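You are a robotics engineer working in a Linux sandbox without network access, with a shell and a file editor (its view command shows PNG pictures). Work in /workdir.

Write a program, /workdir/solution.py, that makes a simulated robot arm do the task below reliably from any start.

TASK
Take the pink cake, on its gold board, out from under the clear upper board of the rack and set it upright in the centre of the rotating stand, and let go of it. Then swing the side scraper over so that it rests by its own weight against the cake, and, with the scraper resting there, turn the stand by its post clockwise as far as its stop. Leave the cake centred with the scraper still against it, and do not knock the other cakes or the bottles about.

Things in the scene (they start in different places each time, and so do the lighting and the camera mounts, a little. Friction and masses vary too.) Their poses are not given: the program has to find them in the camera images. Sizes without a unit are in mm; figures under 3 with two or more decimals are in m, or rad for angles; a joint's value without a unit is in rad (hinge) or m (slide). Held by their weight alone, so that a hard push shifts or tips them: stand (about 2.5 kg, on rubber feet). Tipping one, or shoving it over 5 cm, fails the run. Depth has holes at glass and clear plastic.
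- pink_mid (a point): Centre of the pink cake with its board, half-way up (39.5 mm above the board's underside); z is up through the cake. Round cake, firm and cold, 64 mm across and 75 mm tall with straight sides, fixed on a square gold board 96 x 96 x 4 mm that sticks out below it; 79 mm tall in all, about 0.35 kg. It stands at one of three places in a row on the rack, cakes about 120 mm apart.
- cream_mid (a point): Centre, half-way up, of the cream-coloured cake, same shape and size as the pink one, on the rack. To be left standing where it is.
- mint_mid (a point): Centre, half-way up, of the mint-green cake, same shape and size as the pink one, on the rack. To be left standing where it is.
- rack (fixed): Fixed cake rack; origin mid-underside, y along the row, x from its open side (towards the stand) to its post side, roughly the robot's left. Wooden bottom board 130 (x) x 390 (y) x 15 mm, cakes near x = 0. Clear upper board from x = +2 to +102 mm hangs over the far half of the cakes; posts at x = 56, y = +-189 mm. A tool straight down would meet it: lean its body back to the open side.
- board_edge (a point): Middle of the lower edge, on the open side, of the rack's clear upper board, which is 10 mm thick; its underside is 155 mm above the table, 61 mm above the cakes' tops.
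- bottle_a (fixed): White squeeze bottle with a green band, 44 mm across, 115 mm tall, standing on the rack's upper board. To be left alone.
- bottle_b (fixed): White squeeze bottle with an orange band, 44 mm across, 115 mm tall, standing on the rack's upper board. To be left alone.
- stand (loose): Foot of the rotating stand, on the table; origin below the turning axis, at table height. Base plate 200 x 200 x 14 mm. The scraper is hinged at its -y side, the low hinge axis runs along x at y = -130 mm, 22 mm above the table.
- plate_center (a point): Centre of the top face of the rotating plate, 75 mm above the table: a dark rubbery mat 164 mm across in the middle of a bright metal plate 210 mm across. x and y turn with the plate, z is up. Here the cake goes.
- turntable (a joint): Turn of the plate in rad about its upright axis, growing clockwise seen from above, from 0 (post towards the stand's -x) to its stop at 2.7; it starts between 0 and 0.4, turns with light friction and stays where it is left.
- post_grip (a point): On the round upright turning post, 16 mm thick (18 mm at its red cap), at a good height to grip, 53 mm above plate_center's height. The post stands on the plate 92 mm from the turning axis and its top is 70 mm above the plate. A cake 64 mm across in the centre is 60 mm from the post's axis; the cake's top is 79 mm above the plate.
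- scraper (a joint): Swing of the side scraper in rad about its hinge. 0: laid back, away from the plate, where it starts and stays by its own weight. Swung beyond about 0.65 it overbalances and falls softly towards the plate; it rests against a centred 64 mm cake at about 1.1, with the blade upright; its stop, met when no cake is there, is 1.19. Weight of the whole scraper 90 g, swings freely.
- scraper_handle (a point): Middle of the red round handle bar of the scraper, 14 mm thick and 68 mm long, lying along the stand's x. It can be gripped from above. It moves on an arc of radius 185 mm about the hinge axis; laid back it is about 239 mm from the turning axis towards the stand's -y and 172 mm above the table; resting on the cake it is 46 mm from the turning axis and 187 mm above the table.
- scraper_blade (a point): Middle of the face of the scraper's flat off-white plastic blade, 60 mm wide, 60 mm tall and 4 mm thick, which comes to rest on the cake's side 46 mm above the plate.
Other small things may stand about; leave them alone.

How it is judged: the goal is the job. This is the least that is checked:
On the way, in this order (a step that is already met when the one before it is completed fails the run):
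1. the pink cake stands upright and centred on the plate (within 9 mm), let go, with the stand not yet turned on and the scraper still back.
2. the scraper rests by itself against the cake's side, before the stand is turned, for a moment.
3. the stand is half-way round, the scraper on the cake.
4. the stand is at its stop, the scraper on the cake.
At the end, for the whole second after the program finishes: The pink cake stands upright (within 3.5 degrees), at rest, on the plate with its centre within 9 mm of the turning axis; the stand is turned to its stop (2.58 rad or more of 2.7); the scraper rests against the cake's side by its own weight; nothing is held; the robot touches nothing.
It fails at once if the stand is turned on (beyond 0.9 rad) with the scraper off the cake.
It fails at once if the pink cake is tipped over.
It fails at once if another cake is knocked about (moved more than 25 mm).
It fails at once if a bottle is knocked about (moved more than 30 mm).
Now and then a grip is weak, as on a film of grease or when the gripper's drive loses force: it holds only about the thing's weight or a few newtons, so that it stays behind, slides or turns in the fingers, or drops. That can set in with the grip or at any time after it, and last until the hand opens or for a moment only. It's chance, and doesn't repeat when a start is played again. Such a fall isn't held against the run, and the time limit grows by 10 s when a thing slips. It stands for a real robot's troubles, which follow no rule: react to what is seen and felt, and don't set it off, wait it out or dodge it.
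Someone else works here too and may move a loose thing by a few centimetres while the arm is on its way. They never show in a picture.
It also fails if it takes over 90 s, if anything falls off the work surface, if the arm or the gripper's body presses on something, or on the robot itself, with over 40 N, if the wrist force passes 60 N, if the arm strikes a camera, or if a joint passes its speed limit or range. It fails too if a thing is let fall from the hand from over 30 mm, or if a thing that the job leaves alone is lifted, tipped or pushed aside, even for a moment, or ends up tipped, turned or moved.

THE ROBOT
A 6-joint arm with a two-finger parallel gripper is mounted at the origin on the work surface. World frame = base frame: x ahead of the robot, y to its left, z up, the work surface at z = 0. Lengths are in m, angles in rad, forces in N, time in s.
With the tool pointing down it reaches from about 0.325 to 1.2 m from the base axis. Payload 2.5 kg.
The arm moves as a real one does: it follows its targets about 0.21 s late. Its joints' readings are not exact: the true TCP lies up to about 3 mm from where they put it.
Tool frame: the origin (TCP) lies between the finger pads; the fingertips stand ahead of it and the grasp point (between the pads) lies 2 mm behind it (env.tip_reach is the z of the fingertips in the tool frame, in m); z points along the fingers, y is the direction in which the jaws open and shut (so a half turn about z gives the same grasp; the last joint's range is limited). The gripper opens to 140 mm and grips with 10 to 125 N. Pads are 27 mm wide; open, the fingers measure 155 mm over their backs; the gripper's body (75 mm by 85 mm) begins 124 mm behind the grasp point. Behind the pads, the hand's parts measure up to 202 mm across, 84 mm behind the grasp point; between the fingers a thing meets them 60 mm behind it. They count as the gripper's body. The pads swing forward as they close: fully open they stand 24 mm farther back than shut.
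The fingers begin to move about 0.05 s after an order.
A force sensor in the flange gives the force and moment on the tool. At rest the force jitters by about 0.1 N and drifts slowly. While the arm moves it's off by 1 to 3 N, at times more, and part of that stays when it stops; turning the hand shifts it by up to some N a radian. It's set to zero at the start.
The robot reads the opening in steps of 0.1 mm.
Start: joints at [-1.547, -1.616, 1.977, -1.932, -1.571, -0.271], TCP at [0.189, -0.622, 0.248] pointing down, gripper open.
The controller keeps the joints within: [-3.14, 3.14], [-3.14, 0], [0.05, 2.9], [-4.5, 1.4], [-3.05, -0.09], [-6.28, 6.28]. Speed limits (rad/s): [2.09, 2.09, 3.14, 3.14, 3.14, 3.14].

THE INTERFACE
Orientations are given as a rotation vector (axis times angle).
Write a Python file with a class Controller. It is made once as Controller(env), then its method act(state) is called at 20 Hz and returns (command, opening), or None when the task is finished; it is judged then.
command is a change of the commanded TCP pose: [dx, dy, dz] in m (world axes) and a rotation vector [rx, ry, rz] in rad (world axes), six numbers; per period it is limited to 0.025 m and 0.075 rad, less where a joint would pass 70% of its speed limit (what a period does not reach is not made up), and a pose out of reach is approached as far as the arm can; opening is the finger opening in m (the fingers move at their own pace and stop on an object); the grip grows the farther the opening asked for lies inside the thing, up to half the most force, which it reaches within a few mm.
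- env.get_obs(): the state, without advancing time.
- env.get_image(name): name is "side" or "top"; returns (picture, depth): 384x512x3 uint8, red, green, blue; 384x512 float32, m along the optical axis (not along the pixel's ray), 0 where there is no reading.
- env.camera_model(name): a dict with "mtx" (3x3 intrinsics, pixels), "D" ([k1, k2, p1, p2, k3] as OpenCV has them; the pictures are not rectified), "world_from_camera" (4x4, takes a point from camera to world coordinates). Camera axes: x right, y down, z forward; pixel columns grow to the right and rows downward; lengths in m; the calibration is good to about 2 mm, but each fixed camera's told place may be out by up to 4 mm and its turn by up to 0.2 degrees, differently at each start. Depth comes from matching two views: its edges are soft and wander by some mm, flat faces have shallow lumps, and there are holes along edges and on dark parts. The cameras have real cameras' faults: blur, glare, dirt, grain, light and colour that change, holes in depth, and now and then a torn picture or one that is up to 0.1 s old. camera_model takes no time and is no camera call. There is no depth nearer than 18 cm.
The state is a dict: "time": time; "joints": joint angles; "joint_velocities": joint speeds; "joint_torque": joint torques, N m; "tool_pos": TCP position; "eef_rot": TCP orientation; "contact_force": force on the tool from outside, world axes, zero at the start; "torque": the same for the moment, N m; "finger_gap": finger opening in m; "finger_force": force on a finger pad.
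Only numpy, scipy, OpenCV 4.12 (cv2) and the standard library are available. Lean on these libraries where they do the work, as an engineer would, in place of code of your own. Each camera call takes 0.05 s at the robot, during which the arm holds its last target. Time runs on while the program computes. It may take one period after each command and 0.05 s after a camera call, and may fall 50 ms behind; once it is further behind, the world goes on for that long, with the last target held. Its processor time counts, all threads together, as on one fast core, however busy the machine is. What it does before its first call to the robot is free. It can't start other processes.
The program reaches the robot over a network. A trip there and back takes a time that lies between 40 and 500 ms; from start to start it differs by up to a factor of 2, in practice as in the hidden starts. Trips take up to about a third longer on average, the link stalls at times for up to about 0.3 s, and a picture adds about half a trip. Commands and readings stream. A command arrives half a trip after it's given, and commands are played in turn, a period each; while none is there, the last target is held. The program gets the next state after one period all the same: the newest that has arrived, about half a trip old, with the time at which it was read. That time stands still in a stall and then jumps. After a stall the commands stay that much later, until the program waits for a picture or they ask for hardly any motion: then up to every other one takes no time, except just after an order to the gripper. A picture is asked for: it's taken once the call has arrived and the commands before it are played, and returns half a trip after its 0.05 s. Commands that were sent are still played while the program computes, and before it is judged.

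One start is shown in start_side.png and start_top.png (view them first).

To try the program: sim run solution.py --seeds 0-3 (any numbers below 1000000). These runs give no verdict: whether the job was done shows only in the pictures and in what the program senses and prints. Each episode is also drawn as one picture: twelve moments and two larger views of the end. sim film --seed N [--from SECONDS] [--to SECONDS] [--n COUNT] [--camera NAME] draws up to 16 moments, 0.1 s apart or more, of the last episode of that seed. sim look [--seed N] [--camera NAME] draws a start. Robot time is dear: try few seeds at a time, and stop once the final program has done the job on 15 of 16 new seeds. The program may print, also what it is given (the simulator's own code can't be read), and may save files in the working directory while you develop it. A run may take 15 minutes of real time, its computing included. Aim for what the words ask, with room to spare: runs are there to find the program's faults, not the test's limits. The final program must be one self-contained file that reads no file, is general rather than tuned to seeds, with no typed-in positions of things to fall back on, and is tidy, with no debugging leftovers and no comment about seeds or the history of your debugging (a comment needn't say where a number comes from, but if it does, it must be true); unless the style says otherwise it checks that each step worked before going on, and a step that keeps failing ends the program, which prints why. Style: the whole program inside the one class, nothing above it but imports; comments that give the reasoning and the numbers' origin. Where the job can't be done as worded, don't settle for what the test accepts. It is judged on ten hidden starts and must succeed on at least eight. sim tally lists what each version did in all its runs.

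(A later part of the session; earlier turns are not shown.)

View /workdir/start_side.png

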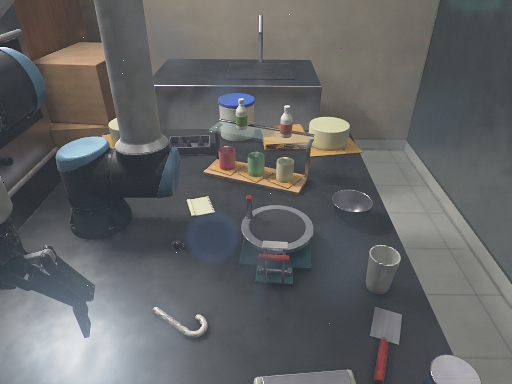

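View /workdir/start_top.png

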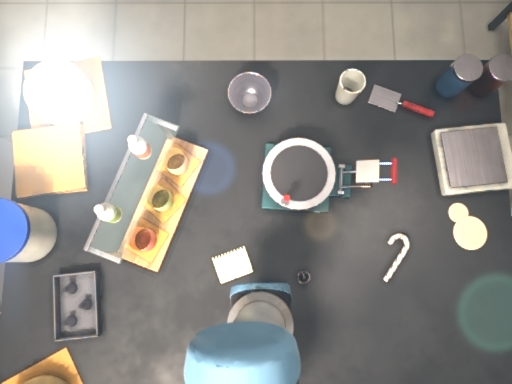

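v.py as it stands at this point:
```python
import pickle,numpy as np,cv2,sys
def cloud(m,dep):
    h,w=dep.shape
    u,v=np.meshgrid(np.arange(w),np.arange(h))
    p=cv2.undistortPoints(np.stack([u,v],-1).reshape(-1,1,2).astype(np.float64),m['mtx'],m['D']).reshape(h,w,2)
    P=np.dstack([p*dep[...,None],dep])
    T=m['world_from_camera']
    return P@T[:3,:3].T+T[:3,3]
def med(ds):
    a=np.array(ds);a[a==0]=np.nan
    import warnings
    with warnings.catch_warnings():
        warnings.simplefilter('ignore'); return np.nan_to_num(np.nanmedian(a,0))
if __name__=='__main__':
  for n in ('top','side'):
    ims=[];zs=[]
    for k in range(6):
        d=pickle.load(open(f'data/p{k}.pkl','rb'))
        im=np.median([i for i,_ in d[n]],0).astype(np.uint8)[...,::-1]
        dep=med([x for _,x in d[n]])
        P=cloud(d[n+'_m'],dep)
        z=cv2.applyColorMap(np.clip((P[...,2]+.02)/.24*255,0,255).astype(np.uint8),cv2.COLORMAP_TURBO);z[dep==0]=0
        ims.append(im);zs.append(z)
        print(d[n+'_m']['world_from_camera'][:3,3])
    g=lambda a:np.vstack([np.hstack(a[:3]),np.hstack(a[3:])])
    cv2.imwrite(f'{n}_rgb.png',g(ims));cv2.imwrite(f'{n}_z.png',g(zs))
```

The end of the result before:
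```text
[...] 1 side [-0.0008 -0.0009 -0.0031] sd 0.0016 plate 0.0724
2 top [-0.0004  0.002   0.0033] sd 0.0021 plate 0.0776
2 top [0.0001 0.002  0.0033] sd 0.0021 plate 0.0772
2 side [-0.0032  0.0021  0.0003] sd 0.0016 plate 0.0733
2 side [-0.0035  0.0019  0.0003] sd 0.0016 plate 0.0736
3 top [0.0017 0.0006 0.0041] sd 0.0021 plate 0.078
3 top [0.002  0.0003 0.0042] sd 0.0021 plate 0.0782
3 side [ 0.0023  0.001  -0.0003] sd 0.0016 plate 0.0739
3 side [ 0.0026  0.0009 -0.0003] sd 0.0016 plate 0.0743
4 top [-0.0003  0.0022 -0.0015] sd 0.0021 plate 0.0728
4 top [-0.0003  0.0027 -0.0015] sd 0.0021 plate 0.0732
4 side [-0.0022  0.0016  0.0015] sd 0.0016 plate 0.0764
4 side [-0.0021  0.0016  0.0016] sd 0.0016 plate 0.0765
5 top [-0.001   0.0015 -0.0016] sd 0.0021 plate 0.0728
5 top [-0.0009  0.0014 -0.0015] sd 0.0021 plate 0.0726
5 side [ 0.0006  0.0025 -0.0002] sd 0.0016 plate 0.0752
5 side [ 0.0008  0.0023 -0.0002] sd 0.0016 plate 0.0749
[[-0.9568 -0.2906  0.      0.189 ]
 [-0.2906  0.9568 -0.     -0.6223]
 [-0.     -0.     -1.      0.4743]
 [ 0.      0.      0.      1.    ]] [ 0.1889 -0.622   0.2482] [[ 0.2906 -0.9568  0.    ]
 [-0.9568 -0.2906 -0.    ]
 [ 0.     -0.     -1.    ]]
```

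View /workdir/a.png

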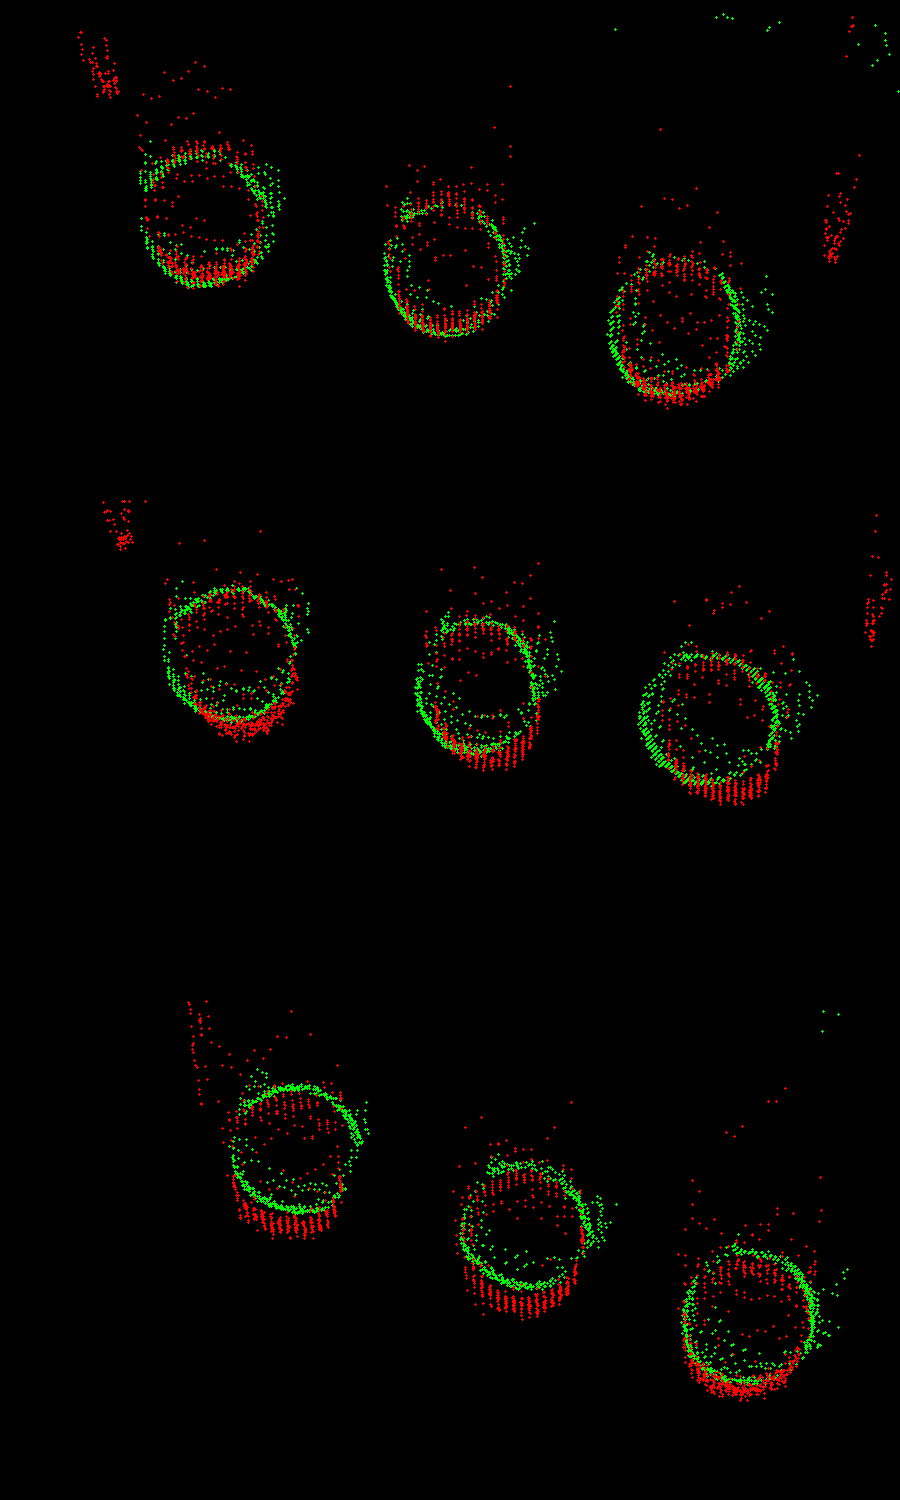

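```bash
cd /workdir; cat > kin.py <<'E'
import numpy as np
from scipy.optimize import least_squares
from scipy.spatial.transform import Rotation as Ro
def fk(q):
    a=[0,-.6127,-.57155,0,0,0];d=[.1807,0,0,.17415,.11985,.11655];al=[np.pi/2,0,0,np.pi/2,-np.pi/2,0]
    T=np.diag([-1.,-1,1,1]);o=[]
    for i in range(6):
        c,s=np.cos(q[i]),np.sin(q[i]);ca,sa=np.cos(al[i]),np.sin(al[i])
        T=T@np.array([[c,-s*ca,s*sa,a[i]*c],[s,c*ca,-c*sa,a[i]*s],[0,sa,ca,d[i]],[0,0,0,1]]);o.append(T)
    o.append(T@np.array([[0,1,0,0],[-1,0,0,0],[0,0,1,.226],[0,0,0,1]]))
    return o
def ik(p,R,q0):
    f=lambda q:np.r_[fk(q)[-1][:3,3]-p,Ro.from_matrix(fk(q)[-1][:3,:3]@R.T).as_rotvec()*.3]
    return least_squares(f,q0).x
def ori(h,lean):
    return (Ro.from_euler('z',h)*Ro.from_euler('y',np.pi-lean)*Ro.from_euler('z',np.pi)).as_matrix()
if __name__=='__main__':
    np.set_printoptions(precision=3,suppress=True,linewidth=170)
    print(fk([-1.547, -1.616, 1.977, -1.932, -1.571, -0.271])[-1], ori(1.57,.6))
    for c,h in (((.34,.30),75),((.37,.34),62),((.62,.22),80),((.52,-.13),75),((.52,-.13),90)):
      for lean in (30,38,45):
        for back in (0,.1):
            R=ori(np.radians(h),np.radians(lean));p=np.r_[c,.06 if c[1]>0 else .12]-back*R[:,2]
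            q=ik(p,R,[-.3,-1.7,2.3,-2.2,-1.57,-2]);o=fk(q)
            sh=o[0][:3,3];n=o[0][:3,2]
            ua=[sh+.176*n+t*(o[1][:3,3]-sh) for t in np.linspace(0,1,30)]
            w=o[4][:3,3];zz=o[5][:3,2]
            d=min(np.linalg.norm(u-x) for u in ua for x in (w,w-.06*zz,o[3][:3,3],o[5][:3,3]))
            print(c,h,lean,back,q,'wrist',w,'w1',o[3][:3,3],'d upper',round(d,3))
E
python3 kin.py
cat > v4.py <<'E'
from v import *
from scipy.optimize import least_squares
from scipy.spatial.transform import Rotation as Ro
from scipy.ndimage import map_coordinates
np.set_printoptions(precision=4,suppress=True,linewidth=150)
def proj(m,X):
    T=np.linalg.inv(m['world_from_camera']);return cv2.projectPoints(X.reshape(-1,3)@T[:3,:3].T+T[:3,3],np.zeros(3),np.zeros(3),m['mtx'],m['D'])[0].reshape(X.shape[:-1]+(2,))
def ring(m,im,c):
    g=im.mean(2);a=np.linspace(0,2*np.pi,90,endpoint=False);r=np.arange(.068,.096,.0005)
    for it in range(3):
        X=np.dstack([c[0]+np.outer(np.cos(a),r),c[1]+np.outer(np.sin(a),r),np.full((90,len(r)),.075)])
        uv=proj(m,X);s=map_coordinates(g,[uv[...,1],uv[...,0]],order=1)
        from scipy.ndimage import gaussian_filter1d
        e=gaussian_filter1d(s,4,axis=1,order=1);k=e.argmax(1);E=X[np.arange(90),k,:2]
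        f=least_squares(lambda x:np.linalg.norm(E-x[:2],axis=1)-x[2],[*c,.082],loss='cauchy',f_scale=.001);c=f.x[:2]
    return f.x
for k in range(6):
    d=pickle.load(open(f'data/p{k}.pkl','rb'))
    for mode in (0,1,2):
      o=[]
      for n in ('top','side'):
        m=dict(d[n+'_m']);im,dep=d[n][0];T=m['world_from_camera'].copy()
        P=cloud(m,dep)[dep>0]
        Q=P[(abs(P[:,2])<.02)&(P[:,0]>.1)&(P[:,0]<.8)&(abs(P[:,1])<.6)]
        A=np.c_[Q[:,:2]-T[:2,3],np.ones(len(Q))];mm=np.ones(len(Q),bool)
        for t in (.01,.006,.004,.004):
            c=np.linalg.lstsq(A[mm],Q[mm,2],rcond=None)[0];r=Q[:,2]-A@c;mm=abs(r)<t
        if mode==1: T[2,3]-=np.median(Q[mm,2])
        if mode==2:
            T[:3,:3]=Ro.from_rotvec([-c[1],c[0],0]).as_matrix()@T[:3,:3];T[2,3]-=c[2]
        m['world_from_camera']=T
        P=cloud(m,dep)[dep>0];S=P[(abs(P[:,2]-.075)<.008)&(np.hypot(P[:,0]-.52,P[:,1]+.13)<.15)]
        o.append(ring(m,im,S[:,:2].mean(0)))
      print(k,mode,o[0],o[1],((o[0]-o[1])[:2]*1000).round(1))
E
python3 v4.py
```

```text
[[ 0.291 -0.957 -0.     0.189]
 [-0.957 -0.291 -0.    -0.623]
 [ 0.     0.    -1.     0.248]
 [ 0.     0.     0.     1.   ]] [[ 0.001  1.     0.   ]
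 [ 0.825 -0.001  0.565]
 [ 0.565  0.    -0.825]]
(0.34, 0.3) 75 30 0 [-0.139 -2.027  2.76  -2.375 -1.052 -1.429] wrist [0.296 0.135 0.357] w1 [0.177 0.151 0.348] d upper 0.213
(0.34, 0.3) 75 30 0.1 [-0.334 -2.339  2.647 -1.837 -1.049 -1.654] wrist [0.283 0.086 0.443] w1 [0.17  0.126 0.448] d upper 0.272
(0.34, 0.3) 75 38 0 [-0.291 -2.079  2.814 -2.283 -0.908 -1.608] wrist [0.285 0.096 0.33 ] w1 [0.171 0.131 0.333] d upper 0.184
(0.34, 0.3) 75 38 0.1 [-0.559 -2.418  2.685 -1.613 -0.941 -1.942] wrist [0.269 0.037 0.409] w1 [0.17  0.099 0.435] d upper 0.241
(0.34, 0.3) 75 45 0 [-0.423 -2.111  2.85  -2.15  -0.798 -1.797] wrist [0.277 0.066 0.302] w1 [0.169 0.115 0.321] d upper 0.164
(0.34, 0.3) 75 45 0.1 [-0.746 -2.439  2.71  -1.406 -0.895 -2.21 ] wrist [ 0.259 -0.002  0.373] w1 [0.179 0.071 0.424] d upper 0.202
(0.37, 0.34) 62 30 0 [ 0.05  -1.86   2.753 -2.752 -1.127 -0.967] wrist [0.29  0.189 0.357] w1 [0.175 0.183 0.323] d upper 0.217
(0.37, 0.34) 62 30 0.1 [-0.115 -2.263  2.684 -2.2   -1.087 -1.145] wrist [0.266 0.145 0.443] w1 [0.15  0.158 0.419] d upper 0.252
(0.37, 0.34) 62 38 0 [-0.077 -1.863  2.839 -2.85  -0.971 -1.065] wrist [0.271 0.154 0.33 ] w1 [0.157 0.163 0.294] d upper 0.171
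(0.37, 0.34) 62 38 0.1 [-0.338 -2.43   2.762 -2.018 -0.916 -1.381] wrist [0.242 0.099 0.409] w1 [0.13  0.139 0.395] d upper 0.212
(0.37, 0.34) 62 45 0 [-0.198 -1.836  2.911 -2.925 -0.826 -1.171] wrist [0.256 0.126 0.302] w1 [0.143 0.149 0.269] d upper 0.131
(0.37, 0.34) 62 45 0.1 [-0.571 -2.606  2.801 -1.684 -0.789 -1.687] wrist [0.223 0.064 0.373] w1 [0.123 0.128 0.383] d upper 0.191
(0.62, 0.22) 80 30 0 [-0.212 -1.456  2.308 -2.401 -1.048 -1.614] wrist [0.59  0.051 0.357] w1 [0.473 0.076 0.359] d upper 0.423
(0.62, 0.22) 80 30 0.1 [-0.301 -1.609  2.248 -2.138 -1.052 -1.716] wrist [0.582 0.002 0.443] w1 [0.467 0.037 0.452] d upper 0.445
(0.62, 0.22) 80 38 0 [-0.282 -1.436  2.336 -2.388 -0.912 -1.707] wrist [0.583 0.012 0.33 ] w1 [0.469 0.046 0.34 ] d upper 0.412
(0.62, 0.22) 80 38 0.1 [-0.392 -1.588  2.28  -2.096 -0.926 -1.844] wrist [ 0.573 -0.048  0.409] w1 [ 0.463 -0.003  0.429] d upper 0.434
(0.62, 0.22) 80 45 0 [-0.338 -1.408  2.355 -2.356 -0.799 -1.8  ] wrist [ 0.578 -0.019  0.302] w1 [0.466 0.021 0.321] d upper 0.405
(0.62, 0.22) 80 45 0.1 [-0.464 -1.554  2.3   -2.038 -0.826 -1.969] wrist [ 0.566 -0.088  0.373] w1 [ 0.463 -0.037  0.406] d upper 0.426
(0.52, -0.13) 75 30 0 [-0.872 -1.641  2.273 -1.883 -1.149 -2.25 ] wrist [ 0.476 -0.295  0.417] w1 [ 0.402 -0.208  0.454] d upper 0.437
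(0.52, -0.13) 75 30 0.1 [-0.946 -1.702  2.143 -1.662 -1.173 -2.326] wrist [ 0.463 -0.344  0.503] w1 [ 0.397 -0.252  0.544] d upper 0.481
(0.52, -0.13) 75 38 0 [-0.931 -1.593  2.254 -1.781 -1.067 -2.358] wrist [ 0.465 -0.334  0.39 ] w1 [ 0.401 -0.247  0.442] d upper 0.443
(0.52, -0.13) 75 38 0.1 [-1.015 -1.636  2.122 -1.566 -1.105 -2.442] wrist [ 0.449 -0.393  0.469] w1 [ 0.394 -0.303  0.525] d upper 0.487
(0.52, -0.13) 75 45 0 [-0.975 -1.541  2.235 -1.685 -1.006 -2.456] wrist [ 0.457 -0.364  0.362] w1 [ 0.401 -0.281  0.428] d upper 0.45
(0.52, -0.13) 75 45 0.1 [-1.064 -1.568  2.102 -1.481 -1.057 -2.542] wrist [ 0.439 -0.432  0.433] w1 [ 0.392 -0.347  0.503] d upper 0.493
(0.52, -0.13) 90 30 0 [-0.819 -1.574  2.19  -1.788 -1.222 -2.461] wrist [ 0.52  -0.301  0.417] w1 [ 0.445 -0.221  0.463] d upper 0.466
(0.52, -0.13) 90 30 0.1 [-0.875 -1.611  2.047 -1.589 -1.245 -2.516] wrist [ 0.52  -0.351  0.503] w1 [ 0.45  -0.267  0.552] d upper 0.508
(0.52, -0.13) 90 38 0 [-0.864 -1.513  2.153 -1.674 -1.16  -2.549] wrist [ 0.52  -0.341  0.39 ] w1 [ 0.453 -0.263  0.451] d upper 0.477
(0.52, -0.13) 90 38 0.1 [-0.927 -1.532  2.006 -1.486 -1.192 -2.607] wrist [ 0.52  -0.402  0.469] w1 [ 0.459 -0.321  0.532] d upper 0.518
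(0.52, -0.13) 90 45 0 [-0.897 -1.454  2.12  -1.574 -1.114 -2.628] wrist [ 0.52  -0.372  0.362] w1 [ 0.461 -0.298  0.436] d upper 0.488
(0.52, -0.13) 90 45 0.1 [-0.963 -1.457  1.969 -1.396 -1.155 -2.685] wrist [ 0.52  -0.443  0.433] w1 [ 0.467 -0.367  0.509] d upper 0.527
0 0 [ 0.5503 -0.1299  0.0817] [ 0.5503 -0.1317  0.081 ] [0.1 1.8]
0 1 [ 0.5496 -0.1295  0.0814] [ 0.5503 -0.1292  0.0813] [-0.7 -0.3]
0 2 [ 0.5499 -0.1278  0.0814] [ 0.5501 -0.1268  0.0814] [-0.2 -1. ]
1 0 [ 0.542  -0.1374  0.0813] [ 0.5479 -0.147   0.0818] [-5.9  9.7]
1 1 [ 0.5415 -0.137   0.0811] [ 0.5479 -0.1436  0.0821] [-6.5  6.5]
1 2 [ 0.5443 -0.1412  0.0812] [ 0.5484 -0.1428  0.0822] [-4.1  1.5]
2 0 [ 0.5428 -0.0839  0.0808] [ 0.5392 -0.0864  0.0812] [3.5 2.6]
2 1 [ 0.5422 -0.0837  0.0806] [ 0.5392 -0.0863  0.0812] [3.  2.6]
2 2 [ 0.5424 -0.0861  0.0805] [ 0.5413 -0.0879  0.0812] [1.1 1.7]
3 0 [ 0.5698 -0.1286  0.082 ] [ 0.5714 -0.1253  0.0806] [-1.5 -3.3]
3 1 [ 0.569  -0.1281  0.0817] [ 0.5714 -0.1246  0.0807] [-2.4 -3.4]
3 2 [ 0.567  -0.1289  0.0817] [ 0.5698 -0.1259  0.0807] [-2.8 -3. ]
4 0 [ 0.5433 -0.1221  0.0794] [ 0.5421 -0.1284  0.0821] [1.2 6.3]
4 1 [ 0.5437 -0.1222  0.0795] [ 0.5422 -0.1299  0.0819] [1.4 7.7]
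4 2 [ 0.5442 -0.1251  0.0795] [ 0.5436 -0.131   0.0819] [0.6 5.9]
5 0 [ 0.5617 -0.1471  0.0804] [ 0.5619 -0.145   0.0809] [-0.2 -2.1]
5 1 [ 0.562  -0.1473  0.0805] [ 0.5619 -0.1438  0.081 ] [ 0.1 -3.6]
5 2 [ 0.5634 -0.1493  0.0805] [ 0.5614 -0.146   0.0809] [ 2.  -3.3]
```

```bash
cd /workdir; cat > solution.py <<'E'
import cv2
import numpy as np
from scipy.ndimage import gaussian_filter1d, map_coordinates
from scipy.optimize import least_squares
from scipy.spatial.transform import Rotation


class Controller:
    class GiveUp(Exception):
        pass

    DT = 0.05
    UP = np.array([0.0, 0.0, 1.0])
    CAKE_R, CAKE_H = 0.032, 0.079
    RACK_Z, PLATE_Z = 0.015, 0.075
    PLATE_R, MAT_R = 0.105, 0.082
    POST_R, POST_TOP, POST_GRIP, TURN_STOP = 0.092, 0.145, 0.128, 2.7
    HINGE_Y, HINGE_Z, HANDLE_R = -0.130, 0.022, 0.185
    HANDLE_BACK = np.arctan2(-0.109, 0.150)
    GRIP_H = 0.047
    CELL = 0.003
    GRID_ORIGIN = np.array([0.1, -0.6])
    GRID_SHAPE = (300, 400)

    def __init__(self, env):
        self.env = env
        self.cams = {name: self.load_camera(name) for name in ("top", "side")}
        self.state = env.get_obs()
        self.pos = np.array(self.state["tool_pos"])
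        self.rot = Rotation.from_rotvec(self.state["eef_rot"])
        self.opening = 0.14
        self.job = self.run()

    def act(self, state):
        self.state = state
        try:
            return next(self.job, None)
        except self.GiveUp as why:
            print("Stopped:", why)
            return None

    def log(self, *a):
        pass

    # ------------------------------------------------------------ seeing
    def load_camera(self, name):
        cam = {k: np.array(v, float) for k, v in self.env.camera_model(name).items()
               if k in ("mtx", "D", "world_from_camera")}
        pixels = np.dstack(np.meshgrid(np.arange(512.0), np.arange(384.0)))
        xy = cv2.undistortPoints(pixels.reshape(-1, 1, 2), cam["mtx"], cam["D"])
        cam["rays"] = np.dstack([xy.reshape(384, 512, 2), np.ones((384, 512))]).astype(np.float32)
        return cam

    def look(self):
        views = []
        for name, cam in self.cams.items():
            rgb, depth = self.env.get_image(name)
            pose = cam["world_from_camera"]
            rays = cv2.transform(cam["rays"], pose[:3, :3])
            xyz = rays * np.where(depth > 0, depth, np.nan)[..., None] + pose[:3, 3].astype(np.float32)
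            views.append(dict(cam=cam, rgb=rgb, rays=rays, xyz=xyz, eye=pose[:3, 3].copy()))
        return views

    @staticmethod
    def project(cam, points):
        pose = np.linalg.inv(cam["world_from_camera"])
        local = points.reshape(-1, 3) @ pose[:3, :3].T + pose[:3, 3]
        uv = cv2.projectPoints(local, np.zeros(3), np.zeros(3), cam["mtx"], cam["D"])[0]
        return uv.reshape(points.shape[:-1] + (2,))

    def raster(self, points):
        cells = np.rint((points[:, :2] - self.GRID_ORIGIN) / self.CELL).astype(int)
        cells = cells[np.all((cells >= 0) & (cells < self.GRID_SHAPE), axis=1)]
        grid = np.zeros(self.GRID_SHAPE, np.float32)
        np.add.at(grid, tuple(cells.T), 1)
        return grid

    def best_match(self, grid, profile, reach):
        n = int(reach / self.CELL)
        radius = np.hypot(*np.mgrid[-n:n + 1, -n:n + 1]) * self.CELL
        score = cv2.filter2D(grid, -1, profile(radius).astype(np.float32), borderType=cv2.BORDER_CONSTANT)
        return self.GRID_ORIGIN + self.CELL * np.array(np.unravel_index(score.argmax(), score.shape))

    def calibrate(self):
        for view in self.look():
            pose, p = view["cam"]["world_from_camera"], view["xyz"][::2, ::2].reshape(-1, 3)
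            p = p[(abs(p[:, 2]) < 0.02) & (abs(p[:, 0] - 0.45) < 0.35) & (abs(p[:, 1]) < 0.6)]
            a = np.c_[p[:, :2] - pose[:2, 3], np.ones(len(p))]
            keep = np.ones(len(p), bool)
            for band in (0.01, 0.006, 0.004, 0.004, 0.004):
                plane = np.linalg.lstsq(a[keep], p[keep, 2], rcond=None)[0]
                keep = abs(a @ plane - p[:, 2]) < band
            pose[:3, :3] = Rotation.from_rotvec([-plane[1], plane[0], 0]).as_matrix() @ pose[:3, :3]
            pose[2, 3] -= plane[2]
        for _ in range(4):
            views = self.look()
            centres = [self.find_plate([view]) for view in views]
            if all(c is not None for c in centres) and np.linalg.norm(centres[0] - centres[1]) < 0.016:
                self.log("cam diff", centres[0] - centres[1])
                for view, centre in zip(views, centres):
                    view["cam"]["world_from_camera"][:2, 3] += np.mean(centres, axis=0) - centre
                return

    def find_plate(self, views):
        level = np.vstack([v["xyz"][abs(v["xyz"][..., 2] - self.PLATE_Z) < 0.007] for v in views])
        grid = cv2.dilate(np.minimum(self.raster(level), 1), np.ones((3, 3)))
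        centre = self.best_match(grid, lambda r: 1.0 * (r < self.PLATE_R) - 1.0 * (abs(r - 0.125) < 0.012), 0.14)
        angles = np.linspace(0, 2 * np.pi, 72, endpoint=False)
        spokes = np.c_[np.cos(angles), np.sin(angles), np.zeros(72)]
        for reach in (0.016, 0.008):
            radii = self.MAT_R + np.arange(-reach, reach, 0.0005)
            samples = np.r_[centre, self.PLATE_Z] + spokes[:, None] * radii[:, None]
            edges = []
            for view in views:
                vu = np.moveaxis(self.project(view["cam"], samples)[..., ::-1], -1, 0)
                grey = map_coordinates(cv2.cvtColor(view["rgb"], cv2.COLOR_RGB2GRAY), vu, float, order=1)
                height = map_coordinates(view["xyz"][..., 2], vu, order=0)
                rise = gaussian_filter1d(grey, 3, axis=1, order=1, mode="nearest")
                seen = ~np.any(height > self.PLATE_Z + 0.012, axis=1) & (rise.max(axis=1) > 0.7)
                edges.append(samples[np.arange(72), rise.argmax(axis=1), :2][seen])
            edges = np.vstack(edges)
            if len(edges) < 25:
                return None
            fit = least_squares(lambda x: np.linalg.norm(edges - x[:2], axis=1) - x[2],
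                                np.r_[centre, self.MAT_R], loss="cauchy", f_scale=0.001)
            centre = fit.x[:2]
        self.log("plate", fit.x, len(edges), np.sum(abs(fit.fun) < 0.002))
        if np.sum(abs(fit.fun) < 0.002) < 25 or abs(fit.x[2] - self.MAT_R) > 0.005:
            return None
        return centre

    @staticmethod
    def reddish(view):
        r, g, b = np.moveaxis(view["rgb"].astype(np.float32), -1, 0)
        return (r > 1.3 * g + 5) & (r > b + 10) & (g - b < 0.3 * (r - g))

    def find_red(self, views, plate, radius, height):
        found = []
        for view in views:
            xyz = view["xyz"]
            gate = (abs(xyz[..., 2] - height) < 0.018) & (
                abs(np.hypot(xyz[..., 0] - plate[0], xyz[..., 1] - plate[1]) - radius) < 0.025)
            mask = self.reddish(view) & (cv2.dilate(gate.astype(np.uint8), np.ones((5, 5))) > 0)
            count, labels, stats, _ = cv2.connectedComponentsWithStats(mask.astype(np.uint8))
            if count < 2 or stats[1:, cv2.CC_STAT_AREA].max() < 8:
                continue
            ray = view["rays"][labels == 1 + stats[1:, cv2.CC_STAT_AREA].argmax()].mean(axis=0)
            found.append((view["eye"] + ray * (height - view["eye"][2]) / ray[2])[:2])
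        self.log("red", radius, [f - plate for f in found])
        return found

    def find_cake(self, views, base):
        wall, pink = [], []
        for view in views:
            band = abs(view["xyz"][..., 2] - base - 0.045) < 0.025
            wall.append(view["xyz"][band])
            pink.append(view["xyz"][band & self.reddish(view)])
        wall, pink = np.vstack(wall), np.vstack(pink)
        if len(pink) < 25:
            return None
        centre = self.best_match(self.raster(pink), lambda r: np.exp(-((r - self.CAKE_R) / 0.005) ** 2), 0.045)
        near = wall[np.linalg.norm(wall[:, :2] - centre, axis=1) < 0.052, :2]
        fit = least_squares(lambda c: np.linalg.norm(near - c, axis=1) - self.CAKE_R, centre,
                            loss="cauchy", f_scale=0.002)
        on = np.sum(abs(np.linalg.norm(pink[:, :2] - fit.x, axis=1) - self.CAKE_R) < 0.007)
        self.log("cake", base, fit.x, centre, len(near), np.sum(abs(fit.fun) < 0.004), len(pink), on)
        return fit.x if on >= 25 else None

    def find_rack(self, views, cake):
        xyz = views[0]["xyz"]
        grid = self.raster(xyz[(xyz[..., 2] > 0.009) & (xyz[..., 2] < 0.1)])
        grid = cv2.morphologyEx((grid > 0).astype(np.uint8), cv2.MORPH_CLOSE, np.ones((3, 3)))
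        grid = cv2.morphologyEx(grid, cv2.MORPH_OPEN, np.ones((5, 5)))
        labels = cv2.connectedComponents(grid)[1]
        cells = self.GRID_ORIGIN + self.CELL * np.argwhere(grid)
        ids = labels[grid > 0]
        board = cells[ids == ids[np.linalg.norm(cells - cake, axis=1).argmin()]]
        box = cv2.boxPoints(cv2.minAreaRect(board.astype(np.float32))).astype(float)
        short, long = sorted([box[1] - box[0], box[2] - box[1]], key=np.linalg.norm)
        inward = short / np.linalg.norm(short) * np.sign(short[1])
        self.log("rack", np.linalg.norm(short), np.linalg.norm(long), inward, cake @ inward - (box @ inward).min() - 0.065)
        return inward, (box @ inward).min() + 0.065

    # ------------------------------------------------------------ moving
    @staticmethod
    def attitude(heading, lean=0.0):
        return Rotation.from_euler("ZY", [heading, np.pi - lean])

    def step(self, shift=(0, 0, 0), turn=(0, 0, 0)):
        self.pos = self.pos + shift
        self.rot = Rotation.from_rotvec(turn) * self.rot
        yield np.r_[shift, turn].astype(float), self.opening

    def wait(self, seconds):
        for _ in range(round(seconds / self.DT)):
            yield from self.step()

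    def move(self, points, speed, rot=None, abort=None):
        path = np.vstack([self.pos, points])
        along = np.r_[0, np.cumsum(np.linalg.norm(np.diff(path, axis=0), axis=1) + 1e-9)]
        turn = np.zeros(3) if rot is None else (rot * self.rot.inv()).as_rotvec()
        n = int(max(along[-1] / speed, np.linalg.norm(turn) / 0.9) / self.DT) + 1
        share = np.linspace(0, 1, n + 1)
        poses = np.c_[np.array([np.interp(share * along[-1], along, c) for c in path.T]).T, np.outer(share, turn)]
        ramp = np.hanning(4 + int(min(speed, along[-1] / self.DT / n) * 30))[1:-1]
        for change in np.array([np.convolve(c, ramp / ramp.sum()) for c in np.diff(poses, axis=0).T]).T:
            if abort and abort():
                return False
            yield from self.step(change[:3], change[3:])
        return True

    def settle(self):
        yield from self.wait(0.25)
        for _ in range(40):
            if np.max(abs(self.state["joint_velocities"])) < 0.012:
                break
            yield from self.step()
        self.log("settled", (self.state["tool_pos"] - self.pos) * 1000,
                 (Rotation.from_rotvec(self.state["eef_rot"]) * self.rot.inv()).magnitude(), self.state["contact_force"], self.state["joints"])

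    def fingers(self, opening):
        self.opening = opening
        yield from self.wait(0.3)
        for _ in range(30):
            gap = self.state["finger_gap"]
            yield from self.wait(0.1)
            if abs(self.state["finger_gap"] - gap) < 0.0003:
                break
        self.log("gap", self.state["finger_gap"], self.state["finger_force"], self.state["contact_force"])

    def feel(self, points, speed, direction, limit):
        rest = np.array(self.state["contact_force"])
        return (yield from self.move(points, speed, abort=lambda: (rest - self.state["contact_force"]) @ direction > limit))

    # ------------------------------------------------------------ the job
    def run(self):
        self.calibrate()
        views = self.look()
        plate = self.find_plate(views)
        cake = self.find_cake(views, self.RACK_Z)
        inward, _ = self.find_rack(views, cake)
        post = self.find_red(views, plate, self.POST_R, self.POST_TOP - 0.002)[0]
        self.find_red(views, plate, 0.239, 0.172)
        rot = self.attitude(np.arctan2(inward[1], inward[0]), 0.56)
        axis = rot.apply(self.UP)
        grip = np.r_[cake, self.RACK_Z + self.GRIP_H]
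        self.opening = 0.1
        yield from self.move([np.r_[plate, 0.29], grip - 0.2 * axis], 0.35, rot)
        yield from self.move([grip - 0.1 * axis], 0.2)
        yield from self.settle()
        views = self.look()
        cake = self.find_cake(views, self.RACK_Z)
        grip = np.r_[cake, self.RACK_Z + self.GRIP_H]
        yield from self.move([grip - 0.08 * axis, grip], 0.1)
        yield from self.settle()
        self.find_cake(self.look(), self.RACK_Z)
        yield from self.fingers(0.05)
        yield from self.move([grip + 0.012 * self.UP], 0.05)
        yield from self.settle()
        spoke = (post - plate) / np.linalg.norm(post - plate)
        carry = self.PLATE_Z + self.GRIP_H + 0.02
        gate = np.r_[plate + 0.19 * np.array([spoke[1], -spoke[0]]), carry]
        yield from self.move([grip + np.r_[-0.05 * inward, 0.018], grip + np.r_[-0.11 * inward, 0.05], gate], 0.15)
        yield from self.settle()
        views = self.look()
        plate = self.find_plate(views)
        self.find_cake(views, carry - self.GRIP_H)
        yield from self.move([np.r_[plate, carry - 0.005]], 0.15)
        yield from self.settle()
        views = self.look()
        plate = self.find_plate(views)
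        cake = self.find_cake(views, self.pos[2] - self.GRIP_H)
        self.log("held", cake - plate, self.pos)
        yield from self.move([self.pos + np.r_[plate - cake, -0.01]], 0.04)
        yield from self.settle()
        yield from self.feel([self.pos - 0.01 * self.UP], 0.005, -self.UP, 2.0)
        yield from self.settle()
        yield from self.fingers(0.1)
        yield from self.move([self.pos - 0.15 * axis], 0.15)
        yield from self.settle()
        views = self.look()
        plate = self.find_plate(views)
        cake = self.find_cake(views, self.PLATE_Z)
        self.log("placed", cake - plate)
        handle = np.mean(self.find_red(views, plate, 0.239, 0.172), axis=0)
        ahead = (plate - handle) / np.linalg.norm(plate - handle)
        yaw = np.arctan2(-ahead[0], ahead[1])

        def arc(swing):
            a = self.HANDLE_BACK + swing
            return np.r_[plate + ahead * (self.HINGE_Y + self.HANDLE_R * np.sin(a)),
                         self.HINGE_Z + self.HANDLE_R * np.cos(a) + 0.005]
        self.opening = 0.036
        yield from self.move([arc(0) + 0.06 * self.UP], 0.2, self.attitude(yaw + np.pi))
        yield from self.settle()
        views = self.look()
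        self.find_plate(views)
        self.find_red(views, plate, 0.239, 0.172)
        yield from self.move([arc(0) + 0.02 * self.UP], 0.1)
        yield from self.feel([arc(0)], 0.02, -self.UP, 5.0)
        yield from self.settle()
        self.look()
        yield from self.fingers(0.019)
        yield from self.move([arc(s) for s in np.linspace(0, 1.04, 20)], 0.08)
        yield from self.settle()
        self.look()
        yield from self.fingers(0.045)
        yield from self.move([self.pos + 0.06 * self.UP], 0.1)
        post = self.find_red(self.look(), plate, self.POST_R, self.POST_TOP - 0.002)
        post = post[0]
        start = np.arctan2(*(post - plate)[::-1])

        def ring(a):
            return np.r_[plate + self.POST_R * np.array([np.cos(a), np.sin(a)]), self.POST_GRIP + 0.002]
        yield from self.move([np.r_[ring(start)[:2], self.pos[2]], ring(start) + 0.06 * self.UP], 0.15, self.attitude(start))
        yield from self.settle()
        views = self.look()
        self.find_plate(views)
        self.find_red(views, plate, self.POST_R, self.POST_TOP - 0.002)
        self.find_red(views, plate, 0.046, 0.187)
        yield from self.feel([ring(start)], 0.05, -self.UP, 5.0)
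        yield from self.settle()
        yield from self.fingers(0.021)
        left = (start - (yaw + np.pi - self.TURN_STOP)) % (2 * np.pi)
        self.log("left", left)
        end = start - left
        yield from self.move([ring(a) for a in np.linspace(start, end + 0.08, 40)], 0.06, self.attitude(end + 0.08))
        yield from self.settle()
        done = yield from self.feel([ring(a) for a in np.linspace(end + 0.08, end - 0.1, 5)], 0.006, np.array([np.sin(end), -np.cos(end), 0]), 4.0)
        yield from self.settle()
        self.log("stop", done, np.arctan2(*(self.pos[:2] - plate)[::-1]) - end)
        yield from self.fingers(0.04)
        yield from self.move([self.pos + 0.1 * self.UP], 0.12)
        yield from self.settle()
        views = self.look()
        plate = self.find_plate(views)
        self.find_red(views, plate, self.POST_R, self.POST_TOP - 0.002)
        self.find_red(views, plate, 0.046, 0.187)
        self.log("final", self.find_cake(views, self.PLATE_Z) - plate)
E
cat > dbg_tail.py <<'E'


import pickle, os
np.set_printoptions(precision=4, suppress=True, linewidth=200)
_Base = Controller
class Controller(_Base):
    def __init__(s, env):
        s.tag = os.environ.get('TAG', 'r') + '%d' % round(1e6 * abs(env.camera_model('top')['world_from_camera'][0, 3]))
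        s.trace = []; s.shots = []; s.lines = []
        super().__init__(env)
    def log(s, *a):
        s.lines.append('%.2f ' % s.state['time'] + ' '.join(('%.4f' % x if isinstance(x, (float, np.floating)) else str(x)) for x in a))
    def look(s):
        v = super().look()
        s.shots.append((s.state['time'], s.pos.copy(), [dict(rgb=x['rgb'], depth=np.nan_to_num((x['xyz'][..., 2] - x['eye'][2]) / x['rays'][..., 2]), cam={k: x['cam'][k].copy() for k in ('mtx', 'D', 'world_from_camera')}) for x in v]))
        s.log('LOOK', len(s.shots) - 1)
        return v
    def act(s, st):
        try:
            r = super().act(st)
        except Exception:
            import traceback; print(traceback.format_exc()); r = None
        s.trace.append(np.r_[st['time'], s.pos, st['tool_pos'], st['contact_force'], st['finger_gap'], st['finger_force'], s.opening, st['torque'], st['joints']])
        if r is None or len(s.trace) % 20 == 0:
            open('runs/%s.log' % s.tag, 'w').write('\n'.join(s.lines) + '\n')
            np.save('runs/%s.npy' % s.tag, np.array(s.trace))
        if len(s.trace) == 1: print('tag', s.tag)
        if r is None:
            pickle.dump(s.shots, open('runs/%s.pkl' % s.tag, 'wb'))
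            print('\n'.join(l for l in s.lines if '!' in l))
        return r
E
mkdir -p runs; cat solution.py dbg_tail.py > dbg.py; sim run dbg.py --seeds 0; cat runs/*.log; ls pics
```

```text
seed 0: ran (43.16 s, 0.11 s of it while the program computed)
  peaks (forces smoothed over 0.04 s; joint_speed as a share of its limit): {'wrist_N': 17.54, 'joint_speed': 0.27}
  printed:
    tag r313988
seed 0 drawn, picture: /workdir/pics/film_7_0.png
1 run
0.00 LOOK 0
0.00 LOOK 1
0.00 plate [ 0.5426 -0.086   0.0806] 69 69
0.00 plate [ 0.5411 -0.088   0.0811] 61 60
0.00 cam diff [0.0015 0.0019]
0.00 LOOK 2
0.00 plate [ 0.5419 -0.087   0.0808] 130 129
0.00 cake 0.0150 [0.5087 0.2888] [0.505 0.288] 469 383 351 221
0.00 rack 0.1164 0.3922 [0.3714 0.9285] 0.0056
0.00 red 0.0920 [array([-0.0888,  0.0176]), array([-0.0894,  0.0154])]
0.00 red 0.2390 [array([ 0.0143, -0.2383]), array([ 0.0123, -0.2368])]
5.31 settled [-0.0529 -0.1561  0.221 ] 0.0001 [ 3.1063 -2.8984  3.0186] [-0.2552 -1.8903  2.516  -2.2746 -1.0157  1.7185]
5.31 LOOK 3
5.31 cake 0.0150 [0.5092 0.2896] [0.505 0.291] 523 364 297 217
7.27 settled [-0.0621 -0.1516  0.1851] 0.0002 [ 2.7897 -2.3004  3.0855] [-0.1246 -1.6289  2.5615 -2.6606 -1.0311  1.8704]
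7.27 LOOK 4
7.27 cake 0.0150 [0.5079 0.2891] [0.505 0.291] 404 270 301 205
7.92 gap 0.0619 62.5394 [ 3.175  -2.084   7.6904]
8.67 settled [-0.2649 -0.0559 -0.6377] 0.0007 [ 3.1839 -2.7623 -1.4062] [-0.1242 -1.6554  2.5522 -2.6246 -1.0314  1.8707]
11.12 settled [-0.8838  0.5368 -0.4501] 0.0006 [ 2.5496 -2.6868 -1.2391] [-0.4798 -1.7149  2.3694 -2.1626 -1.0142  1.4538]
11.12 LOOK 5
11.12 plate [ 0.5422 -0.0866  0.0811] 70 69
11.12 cake 0.0950 [0.5818 0.0982] [0.583 0.099] 568 427 408 286
13.39 settled [-0.1049  0.4995 -0.2305] 0.0005 [ 3.3912 -2.3009 -0.6937] [-0.8228 -1.6871  2.3054 -1.9265 -1.0703  1.0612]
13.39 LOOK 6
13.39 plate [ 0.5417 -0.0875  0.0809] 93 92
13.39 cake 0.0900 [ 0.5464 -0.0898] [ 0.547 -0.09 ] 706 526 485 375
13.39 held [ 0.0048 -0.0023] [ 0.5422 -0.0866  0.137 ]
14.35 settled [ 0.0492 -0.0103  0.3418] 0.0007 [ 3.3527 -2.6129 -0.4897] [-0.8271 -1.6842  2.3227 -1.9443 -1.0714  1.0565]
15.65 settled [ 0.351  -0.1113  0.799 ] 0.0007 [-0.0549 -1.5256 19.0471] [-0.8273 -1.6781  2.3278 -1.9564 -1.0707  1.0564]
16.05 gap 0.0999 0.0000 [ 2.845  -2.3763  3.1097]
17.85 settled [ 0.1284  0.1797 -0.3324] 0.0001 [ 3.1437 -1.6832  2.2139] [-0.9623 -1.7799  2.1412 -1.6004 -1.111   0.9107]
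17.85 LOOK 7
17.85 plate [ 0.5419 -0.0874  0.0808] 115 112
17.85 cake 0.0750 [ 0.542  -0.0884] [ 0.541 -0.087] 703 609 551 428
17.85 placed [ 0.0002 -0.001 ]
17.85 red 0.2390 [array([ 0.0125, -0.2365])]
21.16 settled [-0.0122  0.0556  0.0124] 0.0010 [-6.9762 -3.1365 -0.1811] [-0.8052 -1.6207  2.0032 -1.953  -1.5707 -0.857 ]
21.16 LOOK 8
21.16 plate [ 0.5419 -0.0874  0.0809] 117 115
21.16 red 0.2390 [array([ 0.0123, -0.2364])]
23.41 settled [-0.0088  0.0104  0.48  ] 0.0001 [-7.076  -3.2657  0.348 ] [-0.8053 -1.5743  2.0737 -2.0701 -1.5708 -0.858 ]
23.41 LOOK 9
24.06 gap 0.0190 0.2236 [-6.9793 -2.9917  0.3809]
27.27 settled [-0.0046 -0.5089  0.1585] 0.0001 [-6.6524 -3.2344 -0.0525] [-0.572  -1.7337  2.1786 -2.0156 -1.5708 -0.6248]
27.27 LOOK 10
27.95 gap 0.0450 0.0000 [-6.5335 -3.8942  0.2471]
28.75 LOOK 11
28.75 red 0.0920 [array([-0.0894,  0.0159])]
31.31 settled [-0.0122 -0.0109  0.5999] 0.0008 [-5.4932 -1.9099 -0.0245] [-0.5475 -1.9479  2.3375 -1.9604 -1.5708 -0.3726]
31.31 LOOK 12
31.31 plate [ 0.5417 -0.0878  0.0812] 75 73
31.31 red 0.0920 [array([-0.0901,  0.0171])]
31.31 red 0.0460 [array([ 0.002 , -0.0472])]
33.32 settled [-0.0184 -0.0014  0.3879] 0.0001 [-5.8359 -2.3905  0.5628] [-0.5475 -1.8847  2.4179 -2.1039 -1.5708 -0.3717]
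33.72 gap 0.0210 0.0014 [-5.5838 -2.015   0.3544]
33.72 left 2.4715
38.12 settled [-0.1318  0.0693 -0.0561] 0.0009 [ 3.4779 -4.8813 -0.2147] [-0.3447 -1.5662  2.1624 -2.1667 -1.5708  2.2217]
39.57 settled [-0.4186  0.9953 -0.1547] 0.0015 [0.6264 4.921  4.5012] [-0.3514 -1.56    2.1561 -2.166  -1.5697  2.2155]
39.57 stop False 0.0045
39.97 gap 0.0400 0.0000 [ 4.9001 -4.7423  0.033 ]
41.47 settled [ 0.0809 -0.0489 -0.3392] 0.0002 [ 5.3398 -5.2564 -0.3544] [-0.3521 -1.6489  2.0427 -1.9648 -1.5708  2.2152]
41.47 LOOK 13
41.47 plate [ 0.5425 -0.0877  0.0811] 78 78
41.47 red 0.0920 [array([0.0798, 0.0427])]
41.47 red 0.0460 [array([ 0.0026, -0.0426])]
41.47 cake 0.0750 [ 0.5404 -0.0909] [ 0.529 -0.084] 357 244 142 35
41.47 final [-0.0021 -0.0032]
film_7_0.png
```

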